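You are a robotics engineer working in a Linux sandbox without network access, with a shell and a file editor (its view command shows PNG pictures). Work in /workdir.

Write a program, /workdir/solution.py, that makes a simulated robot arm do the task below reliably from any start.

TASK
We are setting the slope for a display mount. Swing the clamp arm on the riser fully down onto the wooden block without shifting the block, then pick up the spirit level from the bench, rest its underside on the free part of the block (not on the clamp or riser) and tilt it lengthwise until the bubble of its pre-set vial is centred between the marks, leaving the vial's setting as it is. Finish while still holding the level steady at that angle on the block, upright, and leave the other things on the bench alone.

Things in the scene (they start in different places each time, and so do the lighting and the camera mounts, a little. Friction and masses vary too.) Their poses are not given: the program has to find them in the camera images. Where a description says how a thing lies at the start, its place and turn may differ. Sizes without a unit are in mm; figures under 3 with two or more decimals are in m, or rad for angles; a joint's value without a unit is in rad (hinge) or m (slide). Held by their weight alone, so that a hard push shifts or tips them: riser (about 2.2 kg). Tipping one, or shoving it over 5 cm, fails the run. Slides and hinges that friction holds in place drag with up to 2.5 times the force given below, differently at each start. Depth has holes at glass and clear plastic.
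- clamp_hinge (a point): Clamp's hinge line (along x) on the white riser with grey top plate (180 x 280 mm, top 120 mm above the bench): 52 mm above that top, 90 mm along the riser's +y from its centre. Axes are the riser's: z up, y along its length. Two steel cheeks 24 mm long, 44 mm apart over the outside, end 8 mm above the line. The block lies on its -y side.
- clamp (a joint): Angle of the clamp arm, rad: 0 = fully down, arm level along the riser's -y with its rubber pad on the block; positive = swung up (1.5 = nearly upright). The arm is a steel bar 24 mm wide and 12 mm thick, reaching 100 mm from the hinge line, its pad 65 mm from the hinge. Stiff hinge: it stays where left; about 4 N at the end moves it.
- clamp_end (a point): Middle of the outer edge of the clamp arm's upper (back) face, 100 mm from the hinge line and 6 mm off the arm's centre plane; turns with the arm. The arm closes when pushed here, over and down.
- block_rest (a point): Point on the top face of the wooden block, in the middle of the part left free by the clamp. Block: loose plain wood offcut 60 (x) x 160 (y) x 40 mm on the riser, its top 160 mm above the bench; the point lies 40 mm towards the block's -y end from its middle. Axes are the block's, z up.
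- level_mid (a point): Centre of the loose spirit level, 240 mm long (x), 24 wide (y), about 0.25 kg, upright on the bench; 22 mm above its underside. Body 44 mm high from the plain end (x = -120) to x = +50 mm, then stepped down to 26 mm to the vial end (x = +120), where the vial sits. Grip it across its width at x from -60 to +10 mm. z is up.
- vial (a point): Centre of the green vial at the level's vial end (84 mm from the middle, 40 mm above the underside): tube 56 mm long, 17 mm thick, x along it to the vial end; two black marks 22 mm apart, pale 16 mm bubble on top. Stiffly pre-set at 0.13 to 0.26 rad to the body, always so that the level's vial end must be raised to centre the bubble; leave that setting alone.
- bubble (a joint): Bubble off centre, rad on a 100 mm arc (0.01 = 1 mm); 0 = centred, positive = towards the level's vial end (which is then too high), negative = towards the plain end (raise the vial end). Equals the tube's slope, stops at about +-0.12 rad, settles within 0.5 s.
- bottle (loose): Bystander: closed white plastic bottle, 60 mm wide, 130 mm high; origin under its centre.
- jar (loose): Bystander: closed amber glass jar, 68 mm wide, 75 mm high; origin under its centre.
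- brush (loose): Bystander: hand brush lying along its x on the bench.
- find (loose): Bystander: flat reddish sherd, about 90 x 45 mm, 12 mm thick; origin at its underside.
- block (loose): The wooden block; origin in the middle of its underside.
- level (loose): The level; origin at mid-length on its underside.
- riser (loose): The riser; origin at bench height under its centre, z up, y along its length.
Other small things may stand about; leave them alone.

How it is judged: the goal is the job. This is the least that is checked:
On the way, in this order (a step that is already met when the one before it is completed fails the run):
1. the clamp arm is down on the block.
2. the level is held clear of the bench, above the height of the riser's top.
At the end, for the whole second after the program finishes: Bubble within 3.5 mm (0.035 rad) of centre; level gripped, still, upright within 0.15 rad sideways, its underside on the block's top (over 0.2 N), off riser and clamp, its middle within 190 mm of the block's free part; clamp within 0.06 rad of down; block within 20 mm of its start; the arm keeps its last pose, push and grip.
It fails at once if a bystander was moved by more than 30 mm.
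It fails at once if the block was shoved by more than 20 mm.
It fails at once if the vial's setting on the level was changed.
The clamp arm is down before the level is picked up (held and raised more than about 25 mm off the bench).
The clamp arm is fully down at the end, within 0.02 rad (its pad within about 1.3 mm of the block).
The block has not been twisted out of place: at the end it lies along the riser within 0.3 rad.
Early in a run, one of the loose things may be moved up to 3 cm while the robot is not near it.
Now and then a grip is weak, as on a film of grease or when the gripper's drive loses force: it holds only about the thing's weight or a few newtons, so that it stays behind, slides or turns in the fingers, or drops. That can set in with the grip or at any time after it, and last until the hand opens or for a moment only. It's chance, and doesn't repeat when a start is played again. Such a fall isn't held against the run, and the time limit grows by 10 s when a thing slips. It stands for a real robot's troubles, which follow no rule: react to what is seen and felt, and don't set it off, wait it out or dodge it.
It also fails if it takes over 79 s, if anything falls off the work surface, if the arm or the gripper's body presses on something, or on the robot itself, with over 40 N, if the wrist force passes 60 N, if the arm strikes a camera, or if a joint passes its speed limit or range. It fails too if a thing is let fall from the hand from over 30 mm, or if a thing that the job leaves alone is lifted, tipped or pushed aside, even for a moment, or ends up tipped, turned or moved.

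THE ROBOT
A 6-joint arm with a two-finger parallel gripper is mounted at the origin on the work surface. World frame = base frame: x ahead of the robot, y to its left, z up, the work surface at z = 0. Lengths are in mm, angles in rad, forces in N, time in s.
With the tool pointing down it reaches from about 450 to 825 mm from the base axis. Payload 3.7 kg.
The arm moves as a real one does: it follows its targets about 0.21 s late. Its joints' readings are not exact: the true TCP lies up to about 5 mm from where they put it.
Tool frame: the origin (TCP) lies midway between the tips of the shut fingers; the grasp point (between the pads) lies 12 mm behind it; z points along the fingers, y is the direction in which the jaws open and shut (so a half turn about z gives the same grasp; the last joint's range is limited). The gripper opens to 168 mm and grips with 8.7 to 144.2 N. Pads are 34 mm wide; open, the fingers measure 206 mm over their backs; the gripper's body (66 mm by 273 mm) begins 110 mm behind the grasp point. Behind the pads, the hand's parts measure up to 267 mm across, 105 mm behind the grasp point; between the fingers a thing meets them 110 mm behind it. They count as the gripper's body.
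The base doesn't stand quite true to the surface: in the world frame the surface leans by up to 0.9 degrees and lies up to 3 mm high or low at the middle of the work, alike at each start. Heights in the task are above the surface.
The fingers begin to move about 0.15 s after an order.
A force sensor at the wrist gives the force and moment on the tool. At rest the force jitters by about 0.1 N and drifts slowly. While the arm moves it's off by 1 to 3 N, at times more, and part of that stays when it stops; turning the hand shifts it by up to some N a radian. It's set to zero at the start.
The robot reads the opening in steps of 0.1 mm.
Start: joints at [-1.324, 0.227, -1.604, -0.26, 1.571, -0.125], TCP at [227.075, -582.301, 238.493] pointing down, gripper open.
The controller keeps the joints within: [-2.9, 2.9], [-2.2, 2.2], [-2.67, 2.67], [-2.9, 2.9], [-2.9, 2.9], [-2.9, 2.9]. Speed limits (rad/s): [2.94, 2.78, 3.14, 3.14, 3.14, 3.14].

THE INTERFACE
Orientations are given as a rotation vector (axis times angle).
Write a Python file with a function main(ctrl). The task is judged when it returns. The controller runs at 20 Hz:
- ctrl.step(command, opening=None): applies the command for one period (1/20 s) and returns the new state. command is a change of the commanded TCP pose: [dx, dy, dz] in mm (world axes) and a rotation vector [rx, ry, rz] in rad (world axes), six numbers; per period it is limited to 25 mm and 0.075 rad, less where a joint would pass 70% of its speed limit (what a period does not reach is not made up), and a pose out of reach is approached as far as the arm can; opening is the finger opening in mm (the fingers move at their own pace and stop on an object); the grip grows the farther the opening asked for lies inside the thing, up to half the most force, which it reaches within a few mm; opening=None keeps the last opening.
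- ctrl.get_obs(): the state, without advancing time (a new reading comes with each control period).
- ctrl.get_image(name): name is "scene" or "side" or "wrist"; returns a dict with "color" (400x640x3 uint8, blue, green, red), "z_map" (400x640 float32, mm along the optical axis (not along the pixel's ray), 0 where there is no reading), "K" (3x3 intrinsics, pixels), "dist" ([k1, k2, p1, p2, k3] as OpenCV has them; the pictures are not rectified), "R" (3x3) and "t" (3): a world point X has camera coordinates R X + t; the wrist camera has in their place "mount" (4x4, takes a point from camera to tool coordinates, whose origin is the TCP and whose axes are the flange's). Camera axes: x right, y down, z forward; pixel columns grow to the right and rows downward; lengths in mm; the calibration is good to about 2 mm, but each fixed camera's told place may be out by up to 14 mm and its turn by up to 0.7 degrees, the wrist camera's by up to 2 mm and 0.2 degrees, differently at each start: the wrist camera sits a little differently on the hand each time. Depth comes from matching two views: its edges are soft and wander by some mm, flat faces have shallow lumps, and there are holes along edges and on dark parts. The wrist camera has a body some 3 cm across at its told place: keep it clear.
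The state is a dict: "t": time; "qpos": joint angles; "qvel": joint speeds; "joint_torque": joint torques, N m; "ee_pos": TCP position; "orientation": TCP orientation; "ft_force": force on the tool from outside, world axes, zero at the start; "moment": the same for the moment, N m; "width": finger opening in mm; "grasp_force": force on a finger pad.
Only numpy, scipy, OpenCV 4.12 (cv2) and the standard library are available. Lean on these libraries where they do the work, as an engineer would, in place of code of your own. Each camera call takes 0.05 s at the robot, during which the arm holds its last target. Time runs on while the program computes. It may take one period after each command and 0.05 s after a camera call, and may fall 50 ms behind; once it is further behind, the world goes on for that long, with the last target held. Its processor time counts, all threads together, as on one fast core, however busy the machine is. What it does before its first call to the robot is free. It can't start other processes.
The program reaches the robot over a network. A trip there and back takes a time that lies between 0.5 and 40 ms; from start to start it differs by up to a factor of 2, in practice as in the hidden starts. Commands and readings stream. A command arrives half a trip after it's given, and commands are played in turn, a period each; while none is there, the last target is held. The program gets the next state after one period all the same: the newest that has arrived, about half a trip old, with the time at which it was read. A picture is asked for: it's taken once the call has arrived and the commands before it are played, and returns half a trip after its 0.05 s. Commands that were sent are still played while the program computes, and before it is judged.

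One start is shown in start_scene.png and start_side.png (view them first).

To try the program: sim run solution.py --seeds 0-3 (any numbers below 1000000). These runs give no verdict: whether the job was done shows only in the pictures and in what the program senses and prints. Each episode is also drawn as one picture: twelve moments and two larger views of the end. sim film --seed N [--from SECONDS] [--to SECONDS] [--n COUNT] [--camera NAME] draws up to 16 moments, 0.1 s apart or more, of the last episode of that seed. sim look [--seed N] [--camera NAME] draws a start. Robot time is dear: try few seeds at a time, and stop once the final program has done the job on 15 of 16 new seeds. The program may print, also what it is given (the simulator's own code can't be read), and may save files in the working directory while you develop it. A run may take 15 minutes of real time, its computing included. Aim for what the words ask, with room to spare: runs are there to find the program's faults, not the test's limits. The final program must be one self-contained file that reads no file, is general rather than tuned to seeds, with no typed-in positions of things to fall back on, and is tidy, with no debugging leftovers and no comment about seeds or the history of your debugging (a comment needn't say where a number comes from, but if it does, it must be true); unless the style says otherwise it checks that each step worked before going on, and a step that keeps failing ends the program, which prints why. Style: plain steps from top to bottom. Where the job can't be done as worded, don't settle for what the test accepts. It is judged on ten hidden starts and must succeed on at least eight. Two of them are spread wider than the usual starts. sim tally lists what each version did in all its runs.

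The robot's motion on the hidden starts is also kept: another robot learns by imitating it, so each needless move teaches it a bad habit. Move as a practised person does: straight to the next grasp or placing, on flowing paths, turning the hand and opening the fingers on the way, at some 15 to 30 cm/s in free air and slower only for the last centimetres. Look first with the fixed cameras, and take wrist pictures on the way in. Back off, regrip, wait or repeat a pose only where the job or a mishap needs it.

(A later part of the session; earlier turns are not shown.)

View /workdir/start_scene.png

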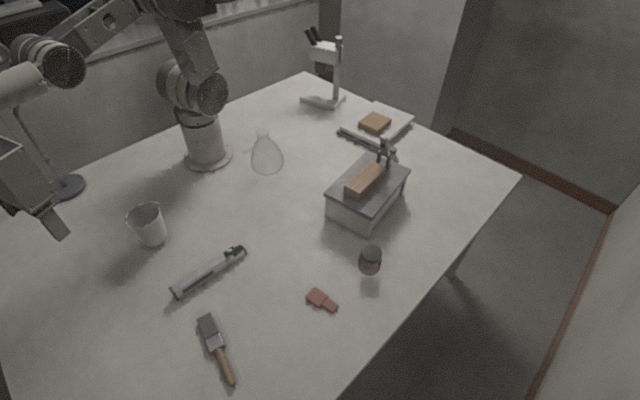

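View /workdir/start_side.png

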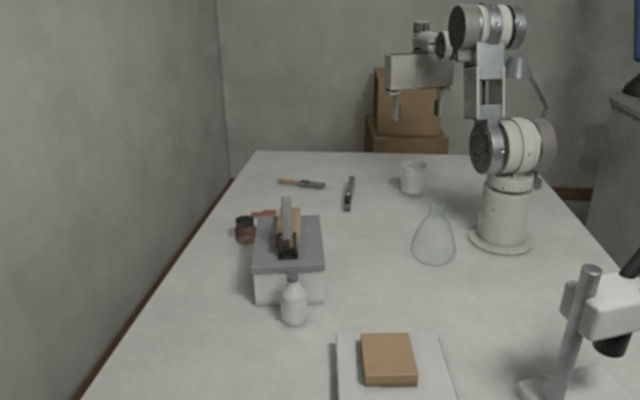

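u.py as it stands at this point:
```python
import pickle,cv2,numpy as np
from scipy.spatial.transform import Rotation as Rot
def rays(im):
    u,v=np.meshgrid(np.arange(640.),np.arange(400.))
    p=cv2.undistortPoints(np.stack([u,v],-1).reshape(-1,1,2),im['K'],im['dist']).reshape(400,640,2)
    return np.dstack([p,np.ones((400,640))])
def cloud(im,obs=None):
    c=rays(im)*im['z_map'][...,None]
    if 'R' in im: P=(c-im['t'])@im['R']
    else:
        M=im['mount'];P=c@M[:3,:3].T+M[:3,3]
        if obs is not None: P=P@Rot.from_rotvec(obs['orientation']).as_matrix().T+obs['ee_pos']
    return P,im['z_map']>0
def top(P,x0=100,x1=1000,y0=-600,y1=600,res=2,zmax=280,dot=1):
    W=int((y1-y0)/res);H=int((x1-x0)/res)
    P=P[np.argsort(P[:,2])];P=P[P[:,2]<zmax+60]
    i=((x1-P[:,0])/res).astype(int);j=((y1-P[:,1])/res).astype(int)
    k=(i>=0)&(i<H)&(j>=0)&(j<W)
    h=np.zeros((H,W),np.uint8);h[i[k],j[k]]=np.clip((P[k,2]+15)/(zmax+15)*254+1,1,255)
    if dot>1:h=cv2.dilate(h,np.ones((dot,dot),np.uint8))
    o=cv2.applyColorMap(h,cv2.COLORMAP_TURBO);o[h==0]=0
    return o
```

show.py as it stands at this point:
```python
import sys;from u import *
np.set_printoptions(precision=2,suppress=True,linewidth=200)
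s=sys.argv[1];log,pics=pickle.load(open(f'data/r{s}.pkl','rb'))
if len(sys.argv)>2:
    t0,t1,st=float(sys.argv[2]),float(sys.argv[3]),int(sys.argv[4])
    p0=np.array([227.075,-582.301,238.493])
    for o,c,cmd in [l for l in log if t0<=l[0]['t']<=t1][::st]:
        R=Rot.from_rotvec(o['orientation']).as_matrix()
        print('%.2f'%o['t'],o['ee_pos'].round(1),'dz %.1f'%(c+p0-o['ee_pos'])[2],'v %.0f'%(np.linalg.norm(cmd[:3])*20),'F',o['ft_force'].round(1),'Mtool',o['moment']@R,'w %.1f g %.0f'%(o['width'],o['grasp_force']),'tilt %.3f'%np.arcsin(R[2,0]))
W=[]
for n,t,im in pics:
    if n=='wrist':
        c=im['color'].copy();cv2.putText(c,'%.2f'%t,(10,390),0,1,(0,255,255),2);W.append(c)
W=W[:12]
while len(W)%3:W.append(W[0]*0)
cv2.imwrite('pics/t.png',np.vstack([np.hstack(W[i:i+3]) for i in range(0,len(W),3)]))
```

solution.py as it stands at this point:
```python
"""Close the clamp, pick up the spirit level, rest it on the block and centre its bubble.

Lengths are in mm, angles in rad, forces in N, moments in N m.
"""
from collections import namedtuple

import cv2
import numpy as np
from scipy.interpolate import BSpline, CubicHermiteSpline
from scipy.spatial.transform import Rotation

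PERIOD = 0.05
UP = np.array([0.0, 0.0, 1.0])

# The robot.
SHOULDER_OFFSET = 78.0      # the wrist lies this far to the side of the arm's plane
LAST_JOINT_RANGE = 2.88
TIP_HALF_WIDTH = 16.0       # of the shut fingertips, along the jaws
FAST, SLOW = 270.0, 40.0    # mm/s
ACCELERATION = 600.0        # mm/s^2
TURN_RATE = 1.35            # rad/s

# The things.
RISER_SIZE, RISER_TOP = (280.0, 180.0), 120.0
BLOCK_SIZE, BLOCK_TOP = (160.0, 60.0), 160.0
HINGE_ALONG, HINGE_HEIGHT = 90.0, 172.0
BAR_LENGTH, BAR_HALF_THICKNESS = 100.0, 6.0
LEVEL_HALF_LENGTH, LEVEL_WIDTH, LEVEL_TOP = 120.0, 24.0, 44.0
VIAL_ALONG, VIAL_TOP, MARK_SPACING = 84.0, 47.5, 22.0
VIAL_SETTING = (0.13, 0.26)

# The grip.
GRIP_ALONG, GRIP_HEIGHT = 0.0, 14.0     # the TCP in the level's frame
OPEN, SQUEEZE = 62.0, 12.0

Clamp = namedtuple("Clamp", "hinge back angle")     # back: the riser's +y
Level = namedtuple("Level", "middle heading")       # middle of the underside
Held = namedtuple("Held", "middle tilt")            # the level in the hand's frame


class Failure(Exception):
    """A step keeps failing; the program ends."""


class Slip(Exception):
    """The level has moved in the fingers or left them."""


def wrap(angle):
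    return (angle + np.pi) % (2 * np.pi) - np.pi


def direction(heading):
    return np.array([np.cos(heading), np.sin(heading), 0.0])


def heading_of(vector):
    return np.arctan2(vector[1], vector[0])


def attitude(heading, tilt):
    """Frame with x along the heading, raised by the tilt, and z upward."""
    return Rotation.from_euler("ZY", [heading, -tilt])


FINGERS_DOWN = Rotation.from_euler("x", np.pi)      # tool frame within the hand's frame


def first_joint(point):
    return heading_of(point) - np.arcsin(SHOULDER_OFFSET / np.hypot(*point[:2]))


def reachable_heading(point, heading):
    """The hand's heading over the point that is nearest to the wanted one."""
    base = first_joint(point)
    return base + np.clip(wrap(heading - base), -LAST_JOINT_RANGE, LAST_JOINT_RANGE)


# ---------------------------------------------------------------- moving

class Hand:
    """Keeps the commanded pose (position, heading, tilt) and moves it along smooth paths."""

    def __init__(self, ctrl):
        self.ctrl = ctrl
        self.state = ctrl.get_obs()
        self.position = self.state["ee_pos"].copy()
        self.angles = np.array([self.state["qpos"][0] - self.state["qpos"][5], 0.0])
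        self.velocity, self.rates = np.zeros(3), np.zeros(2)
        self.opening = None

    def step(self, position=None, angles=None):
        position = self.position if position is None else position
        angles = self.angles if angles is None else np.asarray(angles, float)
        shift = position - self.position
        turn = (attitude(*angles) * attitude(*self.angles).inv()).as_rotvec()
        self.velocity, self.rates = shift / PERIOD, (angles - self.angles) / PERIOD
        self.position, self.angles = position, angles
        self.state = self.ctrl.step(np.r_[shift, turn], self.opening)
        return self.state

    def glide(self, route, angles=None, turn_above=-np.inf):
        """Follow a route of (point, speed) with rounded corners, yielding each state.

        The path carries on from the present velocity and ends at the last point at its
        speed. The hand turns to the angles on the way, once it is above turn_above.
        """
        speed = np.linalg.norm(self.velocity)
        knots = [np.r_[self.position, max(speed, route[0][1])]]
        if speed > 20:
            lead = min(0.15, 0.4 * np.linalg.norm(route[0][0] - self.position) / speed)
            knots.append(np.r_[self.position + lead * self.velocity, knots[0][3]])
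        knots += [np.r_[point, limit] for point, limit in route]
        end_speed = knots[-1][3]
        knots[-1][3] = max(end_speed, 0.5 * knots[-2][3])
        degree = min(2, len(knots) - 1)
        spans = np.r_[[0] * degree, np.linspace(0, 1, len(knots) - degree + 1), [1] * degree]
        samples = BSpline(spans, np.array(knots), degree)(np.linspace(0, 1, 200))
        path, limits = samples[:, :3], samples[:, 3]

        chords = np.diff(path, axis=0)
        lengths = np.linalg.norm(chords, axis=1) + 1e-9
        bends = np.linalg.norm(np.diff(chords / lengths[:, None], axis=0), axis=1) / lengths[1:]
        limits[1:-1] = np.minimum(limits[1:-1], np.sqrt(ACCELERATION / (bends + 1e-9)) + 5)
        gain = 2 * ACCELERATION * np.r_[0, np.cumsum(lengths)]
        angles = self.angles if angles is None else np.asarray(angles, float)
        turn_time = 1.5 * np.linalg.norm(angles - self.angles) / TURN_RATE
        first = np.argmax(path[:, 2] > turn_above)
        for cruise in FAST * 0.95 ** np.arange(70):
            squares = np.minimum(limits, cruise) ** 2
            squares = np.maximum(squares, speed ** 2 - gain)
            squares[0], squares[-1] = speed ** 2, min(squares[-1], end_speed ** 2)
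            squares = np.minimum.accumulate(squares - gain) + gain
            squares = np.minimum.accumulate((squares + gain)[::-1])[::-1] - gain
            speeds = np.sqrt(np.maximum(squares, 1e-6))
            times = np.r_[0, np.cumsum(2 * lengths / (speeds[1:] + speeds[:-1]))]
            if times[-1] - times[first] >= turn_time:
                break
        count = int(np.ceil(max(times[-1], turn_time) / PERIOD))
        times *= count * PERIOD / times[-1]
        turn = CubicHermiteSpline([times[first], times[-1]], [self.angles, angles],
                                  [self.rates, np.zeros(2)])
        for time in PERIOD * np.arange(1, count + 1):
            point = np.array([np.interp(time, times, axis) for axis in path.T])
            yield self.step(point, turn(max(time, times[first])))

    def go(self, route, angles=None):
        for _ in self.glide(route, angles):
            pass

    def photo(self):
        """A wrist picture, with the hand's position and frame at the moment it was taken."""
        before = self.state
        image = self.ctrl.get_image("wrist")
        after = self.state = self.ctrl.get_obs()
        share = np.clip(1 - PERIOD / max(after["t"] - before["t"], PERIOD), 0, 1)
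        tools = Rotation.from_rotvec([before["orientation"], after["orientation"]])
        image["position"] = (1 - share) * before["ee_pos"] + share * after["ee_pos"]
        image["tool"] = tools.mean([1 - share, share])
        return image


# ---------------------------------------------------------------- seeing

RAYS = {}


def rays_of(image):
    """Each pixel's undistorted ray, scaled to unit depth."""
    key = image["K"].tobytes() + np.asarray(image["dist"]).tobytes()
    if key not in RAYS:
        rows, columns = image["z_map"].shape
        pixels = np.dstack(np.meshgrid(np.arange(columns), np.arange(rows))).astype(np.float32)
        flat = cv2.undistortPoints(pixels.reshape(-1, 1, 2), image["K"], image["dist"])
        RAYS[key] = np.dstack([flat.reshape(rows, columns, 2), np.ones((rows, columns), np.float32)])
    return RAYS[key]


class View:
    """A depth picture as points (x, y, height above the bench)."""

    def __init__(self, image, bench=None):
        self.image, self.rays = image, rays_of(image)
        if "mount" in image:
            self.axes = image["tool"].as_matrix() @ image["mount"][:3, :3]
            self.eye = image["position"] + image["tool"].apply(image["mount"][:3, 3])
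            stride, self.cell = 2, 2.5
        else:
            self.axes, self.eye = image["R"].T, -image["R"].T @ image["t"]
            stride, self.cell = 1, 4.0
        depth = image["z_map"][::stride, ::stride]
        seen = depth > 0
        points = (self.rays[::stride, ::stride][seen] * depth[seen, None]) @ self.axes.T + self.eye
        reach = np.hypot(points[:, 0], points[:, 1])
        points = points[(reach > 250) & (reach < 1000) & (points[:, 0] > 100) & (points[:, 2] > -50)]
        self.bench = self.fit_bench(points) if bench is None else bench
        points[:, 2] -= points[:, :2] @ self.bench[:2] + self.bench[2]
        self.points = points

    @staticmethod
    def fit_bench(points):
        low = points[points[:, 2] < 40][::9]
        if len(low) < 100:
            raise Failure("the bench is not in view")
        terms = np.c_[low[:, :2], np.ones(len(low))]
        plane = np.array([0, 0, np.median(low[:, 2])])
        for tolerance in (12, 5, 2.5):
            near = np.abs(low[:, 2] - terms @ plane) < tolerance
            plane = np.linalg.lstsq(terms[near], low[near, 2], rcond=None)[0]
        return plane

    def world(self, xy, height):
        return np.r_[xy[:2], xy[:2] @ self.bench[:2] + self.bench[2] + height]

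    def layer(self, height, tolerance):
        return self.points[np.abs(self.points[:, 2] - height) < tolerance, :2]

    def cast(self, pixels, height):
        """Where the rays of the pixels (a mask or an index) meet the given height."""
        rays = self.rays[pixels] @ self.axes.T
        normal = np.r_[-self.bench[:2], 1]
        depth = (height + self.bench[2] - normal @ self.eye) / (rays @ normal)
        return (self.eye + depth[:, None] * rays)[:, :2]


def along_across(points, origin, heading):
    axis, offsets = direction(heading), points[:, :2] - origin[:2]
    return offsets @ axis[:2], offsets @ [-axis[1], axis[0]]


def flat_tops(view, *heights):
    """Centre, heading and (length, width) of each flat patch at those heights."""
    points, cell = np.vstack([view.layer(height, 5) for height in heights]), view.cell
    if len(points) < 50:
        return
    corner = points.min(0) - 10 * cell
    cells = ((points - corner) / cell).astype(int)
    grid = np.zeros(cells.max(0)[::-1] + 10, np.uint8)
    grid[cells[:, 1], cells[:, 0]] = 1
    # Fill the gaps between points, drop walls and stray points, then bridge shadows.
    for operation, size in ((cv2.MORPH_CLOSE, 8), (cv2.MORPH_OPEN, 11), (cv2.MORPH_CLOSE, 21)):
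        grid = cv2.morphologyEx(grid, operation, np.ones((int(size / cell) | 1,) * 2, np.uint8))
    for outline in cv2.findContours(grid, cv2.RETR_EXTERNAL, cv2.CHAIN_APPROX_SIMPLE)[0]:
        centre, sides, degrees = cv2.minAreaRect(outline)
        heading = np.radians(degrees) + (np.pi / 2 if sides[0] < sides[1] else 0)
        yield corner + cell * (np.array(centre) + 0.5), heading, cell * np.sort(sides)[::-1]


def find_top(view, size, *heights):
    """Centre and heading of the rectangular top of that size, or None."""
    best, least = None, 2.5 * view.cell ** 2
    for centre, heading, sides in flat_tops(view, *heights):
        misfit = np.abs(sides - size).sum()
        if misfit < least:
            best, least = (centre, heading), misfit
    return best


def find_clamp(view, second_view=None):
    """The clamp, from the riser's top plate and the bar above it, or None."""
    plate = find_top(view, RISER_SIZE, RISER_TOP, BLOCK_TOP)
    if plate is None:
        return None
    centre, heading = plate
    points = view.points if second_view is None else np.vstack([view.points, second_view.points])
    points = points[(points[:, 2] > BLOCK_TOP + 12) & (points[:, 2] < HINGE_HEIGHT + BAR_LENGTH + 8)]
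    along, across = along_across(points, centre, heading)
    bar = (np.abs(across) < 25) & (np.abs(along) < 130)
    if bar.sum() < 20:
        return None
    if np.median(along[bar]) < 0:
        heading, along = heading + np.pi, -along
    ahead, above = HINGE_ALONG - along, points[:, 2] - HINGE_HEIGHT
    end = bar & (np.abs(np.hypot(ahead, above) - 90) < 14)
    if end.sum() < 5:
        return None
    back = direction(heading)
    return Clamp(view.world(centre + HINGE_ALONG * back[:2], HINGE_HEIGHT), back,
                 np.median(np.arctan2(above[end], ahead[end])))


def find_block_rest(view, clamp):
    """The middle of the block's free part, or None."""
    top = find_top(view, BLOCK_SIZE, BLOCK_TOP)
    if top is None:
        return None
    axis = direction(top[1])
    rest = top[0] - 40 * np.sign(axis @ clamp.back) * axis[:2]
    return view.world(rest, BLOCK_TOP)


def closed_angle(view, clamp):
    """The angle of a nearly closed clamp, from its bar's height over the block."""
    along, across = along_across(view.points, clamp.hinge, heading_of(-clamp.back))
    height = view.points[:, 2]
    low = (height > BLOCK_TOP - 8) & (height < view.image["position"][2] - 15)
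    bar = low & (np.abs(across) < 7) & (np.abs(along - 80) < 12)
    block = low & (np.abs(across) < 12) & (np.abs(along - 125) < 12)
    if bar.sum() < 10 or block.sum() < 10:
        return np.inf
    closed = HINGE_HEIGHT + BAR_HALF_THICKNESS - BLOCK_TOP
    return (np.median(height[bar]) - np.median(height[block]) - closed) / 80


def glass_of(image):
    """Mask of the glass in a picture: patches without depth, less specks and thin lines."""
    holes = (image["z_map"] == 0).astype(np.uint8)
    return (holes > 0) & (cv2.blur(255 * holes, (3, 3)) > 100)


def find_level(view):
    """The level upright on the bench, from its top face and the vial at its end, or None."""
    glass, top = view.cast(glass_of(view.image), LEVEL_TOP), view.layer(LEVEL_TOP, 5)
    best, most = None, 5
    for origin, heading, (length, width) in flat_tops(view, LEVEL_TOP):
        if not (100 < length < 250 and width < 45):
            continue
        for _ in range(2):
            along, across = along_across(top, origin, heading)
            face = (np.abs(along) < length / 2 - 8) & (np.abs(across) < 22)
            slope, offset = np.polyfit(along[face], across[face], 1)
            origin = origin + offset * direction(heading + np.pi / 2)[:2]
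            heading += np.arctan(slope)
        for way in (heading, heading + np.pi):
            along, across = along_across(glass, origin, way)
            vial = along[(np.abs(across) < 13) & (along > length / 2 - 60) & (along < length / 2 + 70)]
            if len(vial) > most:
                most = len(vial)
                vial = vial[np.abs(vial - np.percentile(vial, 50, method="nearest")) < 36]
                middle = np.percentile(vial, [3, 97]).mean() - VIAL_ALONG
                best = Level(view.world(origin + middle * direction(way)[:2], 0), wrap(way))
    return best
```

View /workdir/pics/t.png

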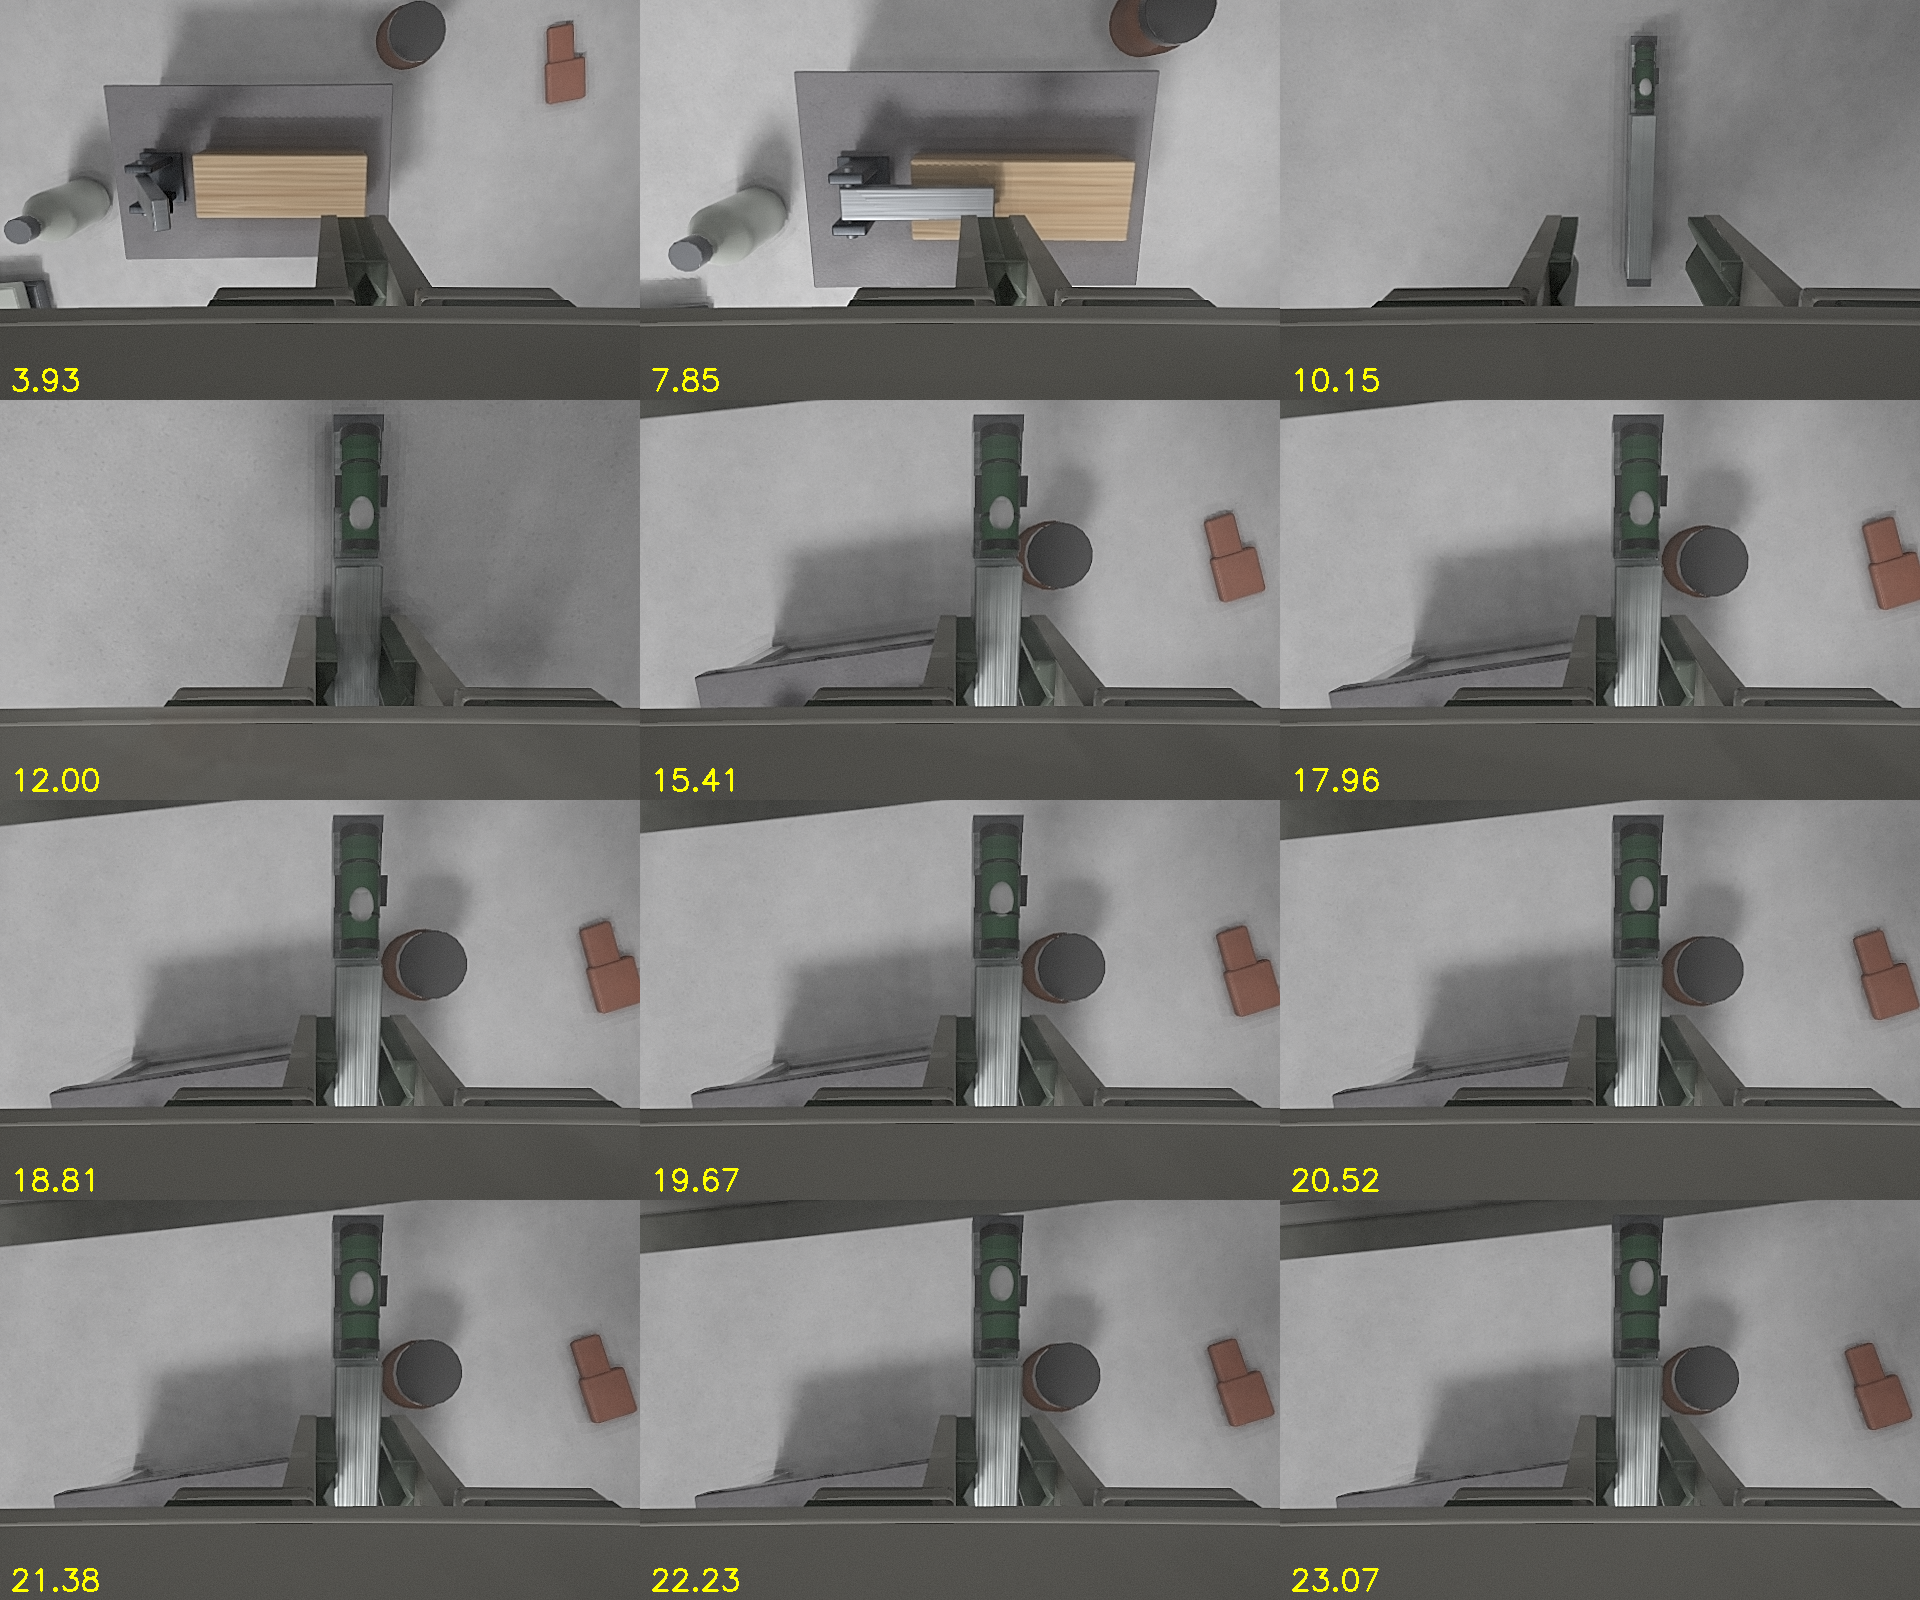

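```bash
cd /workdir; cat >> solution.py <<'E'


def hand_camera(image):
    """The wrist camera's axes and place in the hand's frame."""
    return FINGERS_DOWN.as_matrix() @ image["mount"][:3, :3], FINGERS_DOWN.apply(image["mount"][:3, 3])


def find_held(image):
    """The level between the fingers, from its top face and its vial, or None."""
    axes, eye = hand_camera(image)
    rays, depth = rays_of(image), image["z_map"]
    near = (depth > 140) & (depth < 280)
    x, y, z = ((rays[near] * depth[near, None]) @ axes.T + eye).T
    strip = (np.abs(y) < 7) & (x > -12) & (x < 36)
    if strip.sum() < 500:
        return None
    x, z = x[strip], z[strip]
    slope, height = np.polyfit(x, z, 1)
    for tolerance in (4, 1.5):
        face = np.abs(z - slope * x - height) < tolerance
        if face.mean() < 0.6:
            return None
        slope, height = np.polyfit(x[face], z[face], 1)
    tilt = np.arctan(slope)
    along, across, up = attitude(0, tilt).as_matrix().T
    underside = height * UP - LEVEL_TOP * up
    rays = rays[glass_of(image)] @ axes.T
    glass = eye - underside + rays * ((LEVEL_TOP - up @ (eye - underside)) / (rays @ up))[:, None]
    glass = glass[(np.abs(glass @ across) < 13) & (glass @ along > 40)]
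    if len(glass) < 300:
        return None
    middle = np.percentile(glass @ along, [3, 97]).mean() - VIAL_ALONG
    return Held(underside + middle * along + np.median(glass @ across) * across, tilt)


def read_bubble(image, held):
    """The bubble's offset from midway between the marks (rad, + towards the vial end), or None."""
    # Unroll the top of the tube into a strip: rows run along it, columns around it.
    pitch = 0.25
    along, around = np.meshgrid(np.arange(-24, 24.1, pitch), np.linspace(-0.9, 0.9, 25), indexing="ij")
    tube = np.c_[along.ravel(), VIAL_RADIUS * np.sin(around.ravel()), VIAL_RADIUS * np.cos(around.ravel())]
    points = (held.middle + attitude(0, held.tilt).apply([VIAL_ALONG, 0, VIAL_HEIGHT])
              + attitude(0, held.tilt - np.mean(VIAL_SETTING)).apply(tube))
    axes, eye = hand_camera(image)
    pixels = cv2.projectPoints((points - eye) @ axes, np.zeros(3), np.zeros(3), image["K"], image["dist"])[0]
    pixels = pixels.reshape(*along.shape, 2).astype(np.float32)
    _, green, red = cv2.split(cv2.remap(image["color"], pixels, None, cv2.INTER_LINEAR).astype(np.float32))
    solid = cv2.remap(image["z_map"], pixels, None, cv2.INTER_NEAREST) > 0
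    solid = cv2.morphologyEx(solid.astype(np.uint8), cv2.MORPH_CLOSE, np.ones((5, 5), np.uint8)) > 0

    pale = solid & (red > 0.65 * np.median(red) + 0.35 * np.percentile(red[solid | (around == 0)], 85))
    count, labels, stats, _ = cv2.connectedComponentsWithStats(pale.astype(np.uint8))
    if count < 2:
        return None
    label = 1 + np.argmax(stats[1:, cv2.CC_STAT_AREA])
    if not 11 < pitch * stats[label, cv2.CC_STAT_HEIGHT] < 21:
        return None
    bubble = labels == label

    clear = cv2.dilate(bubble.astype(np.uint8), np.ones((5, 3), np.uint8)) == 0
    darkness = (clear * (cv2.medianBlur(green.astype(np.uint8), 15) - green)).sum(1) / (clear.sum(1) + 4)
    darkness = gaussian_filter1d(darkness, 0.5 / pitch)
    centres = np.arange(-6, 6.1, pitch)
    near, far = (np.interp(centres + side * MARK_SPACING / 2, along[:, 0], darkness) for side in (-1, 1))
    if (near + far).max() < 0.1 * np.median(green):
        return None
    print(round(centres[np.argmax(near + far)],2), round((near+far).max()/np.median(green),2), pitch * stats[label, cv2.CC_STAT_HEIGHT], end=' ')
    global DBG; DBG=np.hstack([green*2,red*2,pale*255,np.tile(128+darkness[:,None]*5,(1,10))])
    return (along[bubble].mean() - centres[np.argmax(near + far)]) / BUBBLE_ARC
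E
sed -i 's/^VIAL_ALONG, VIAL_TOP, MARK_SPACING = .*/VIAL_ALONG, VIAL_HEIGHT, VIAL_RADIUS = 84.0, 40.0, 8.5\nMARK_SPACING, BUBBLE_ARC = 22.0, 100.0/; s/^from scipy.spatial/from scipy.ndimage import gaussian_filter1d\nfrom scipy.spatial/' solution.py
cat > t2.py <<'E'
import pickle,time,sys,cv2,numpy as np,solution
from solution import *
np.set_printoptions(precision=2,suppress=True,linewidth=160,legacy='1.25')
D=[]
for s in sys.argv[1:]:
  log,pics=pickle.load(open(f'data/r{s}.pkl','rb'))
  for n,t,im in pics:
    if n!='wrist':continue
    t0=time.time();h=find_held(im);t1=time.time()
    if h is None: print(t,None);continue
    b=read_bubble(im,h);t2=time.time();D.append(solution.DBG)
    print('t %.2f'%t,h.middle,'%.3f'%h.tilt,'tilt %.3f'%np.arcsin(im['tool'].as_matrix()[2,0]),b and round(b*100,2),'ms %.0f %.0f'%((t1-t0)*1e3,(t2-t1)*1e3))
cv2.imwrite('pics/t.png',cv2.resize(np.clip(np.hstack(D[-10:]),0,255).astype(np.uint8),None,fx=2,fy=2))
E
python3 t2.py 4 1; python3 - <<'E'
from u import *
log,pics=pickle.load(open('data/r1.pkl','rb'))
from scipy.optimize import least_squares
def f(x):
    r=[]
    for o,_,_ in log[::3]:
        w=o['ee_pos']-x[0]*Rot.from_rotvec(o['orientation']).as_matrix()[:,2];q=o['qpos'][0]
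        r.append(-w[0]*np.sin(q)+w[1]*np.cos(q)-78)
    return r
r=least_squares(f,[300]);print(r.x,np.abs(r.fun).max())
E
```

View /workdir/pics/t.png

```text
3.425 None
8.625 None
10.2833 None
3.5 0.25 15.0 t 12.23 [ -4.37   0.83 -15.79] -0.003 tilt 0.002 -12.47 ms 76 10
3.9333 None
7.85 None
10.15 None
3.75 0.11 15.0 t 12.00 [ -4.56   2.26 -16.59] -0.007 tilt 0.002 -12.45 ms 69 3
5.5 0.12 14.5 t 15.41 [ -6.2    0.64 -16.73] -0.005 tilt 0.136 -12.34 ms 4 3
6.0 0.11 15.25 t 17.96 [ -7.54   0.86 -16.57] -0.014 tilt 0.142 -9.85 ms 4 3
6.0 0.12 15.25 t 18.81 [ -8.16   0.93 -16.53] -0.018 tilt 0.165 -7.64 ms 4 2
5.75 0.14 15.25 t 19.67 [ -7.96   1.03 -16.55] -0.018 tilt 0.189 -5.11 ms 4 2
2.0 0.15 15.25 t 20.52 [ -4.06   1.14 -16.61] -0.018 tilt 0.213 -3.13 ms 4 2
-0.5 0.14 15.25 t 21.38 [ -1.58   0.83 -16.7 ] -0.017 tilt 0.237 -0.7 ms 4 3
1.0 0.15 15.75 t 22.23 [ -2.98   0.92 -16.65] -0.017 tilt 0.261 1.58 ms 4 3
1.25 0.17 15.0 t 23.07 [ -3.22   1.11 -16.64] -0.018 tilt 0.285 3.92 ms 4 2
[313.38999995] 3.4428495609972742e-09
```

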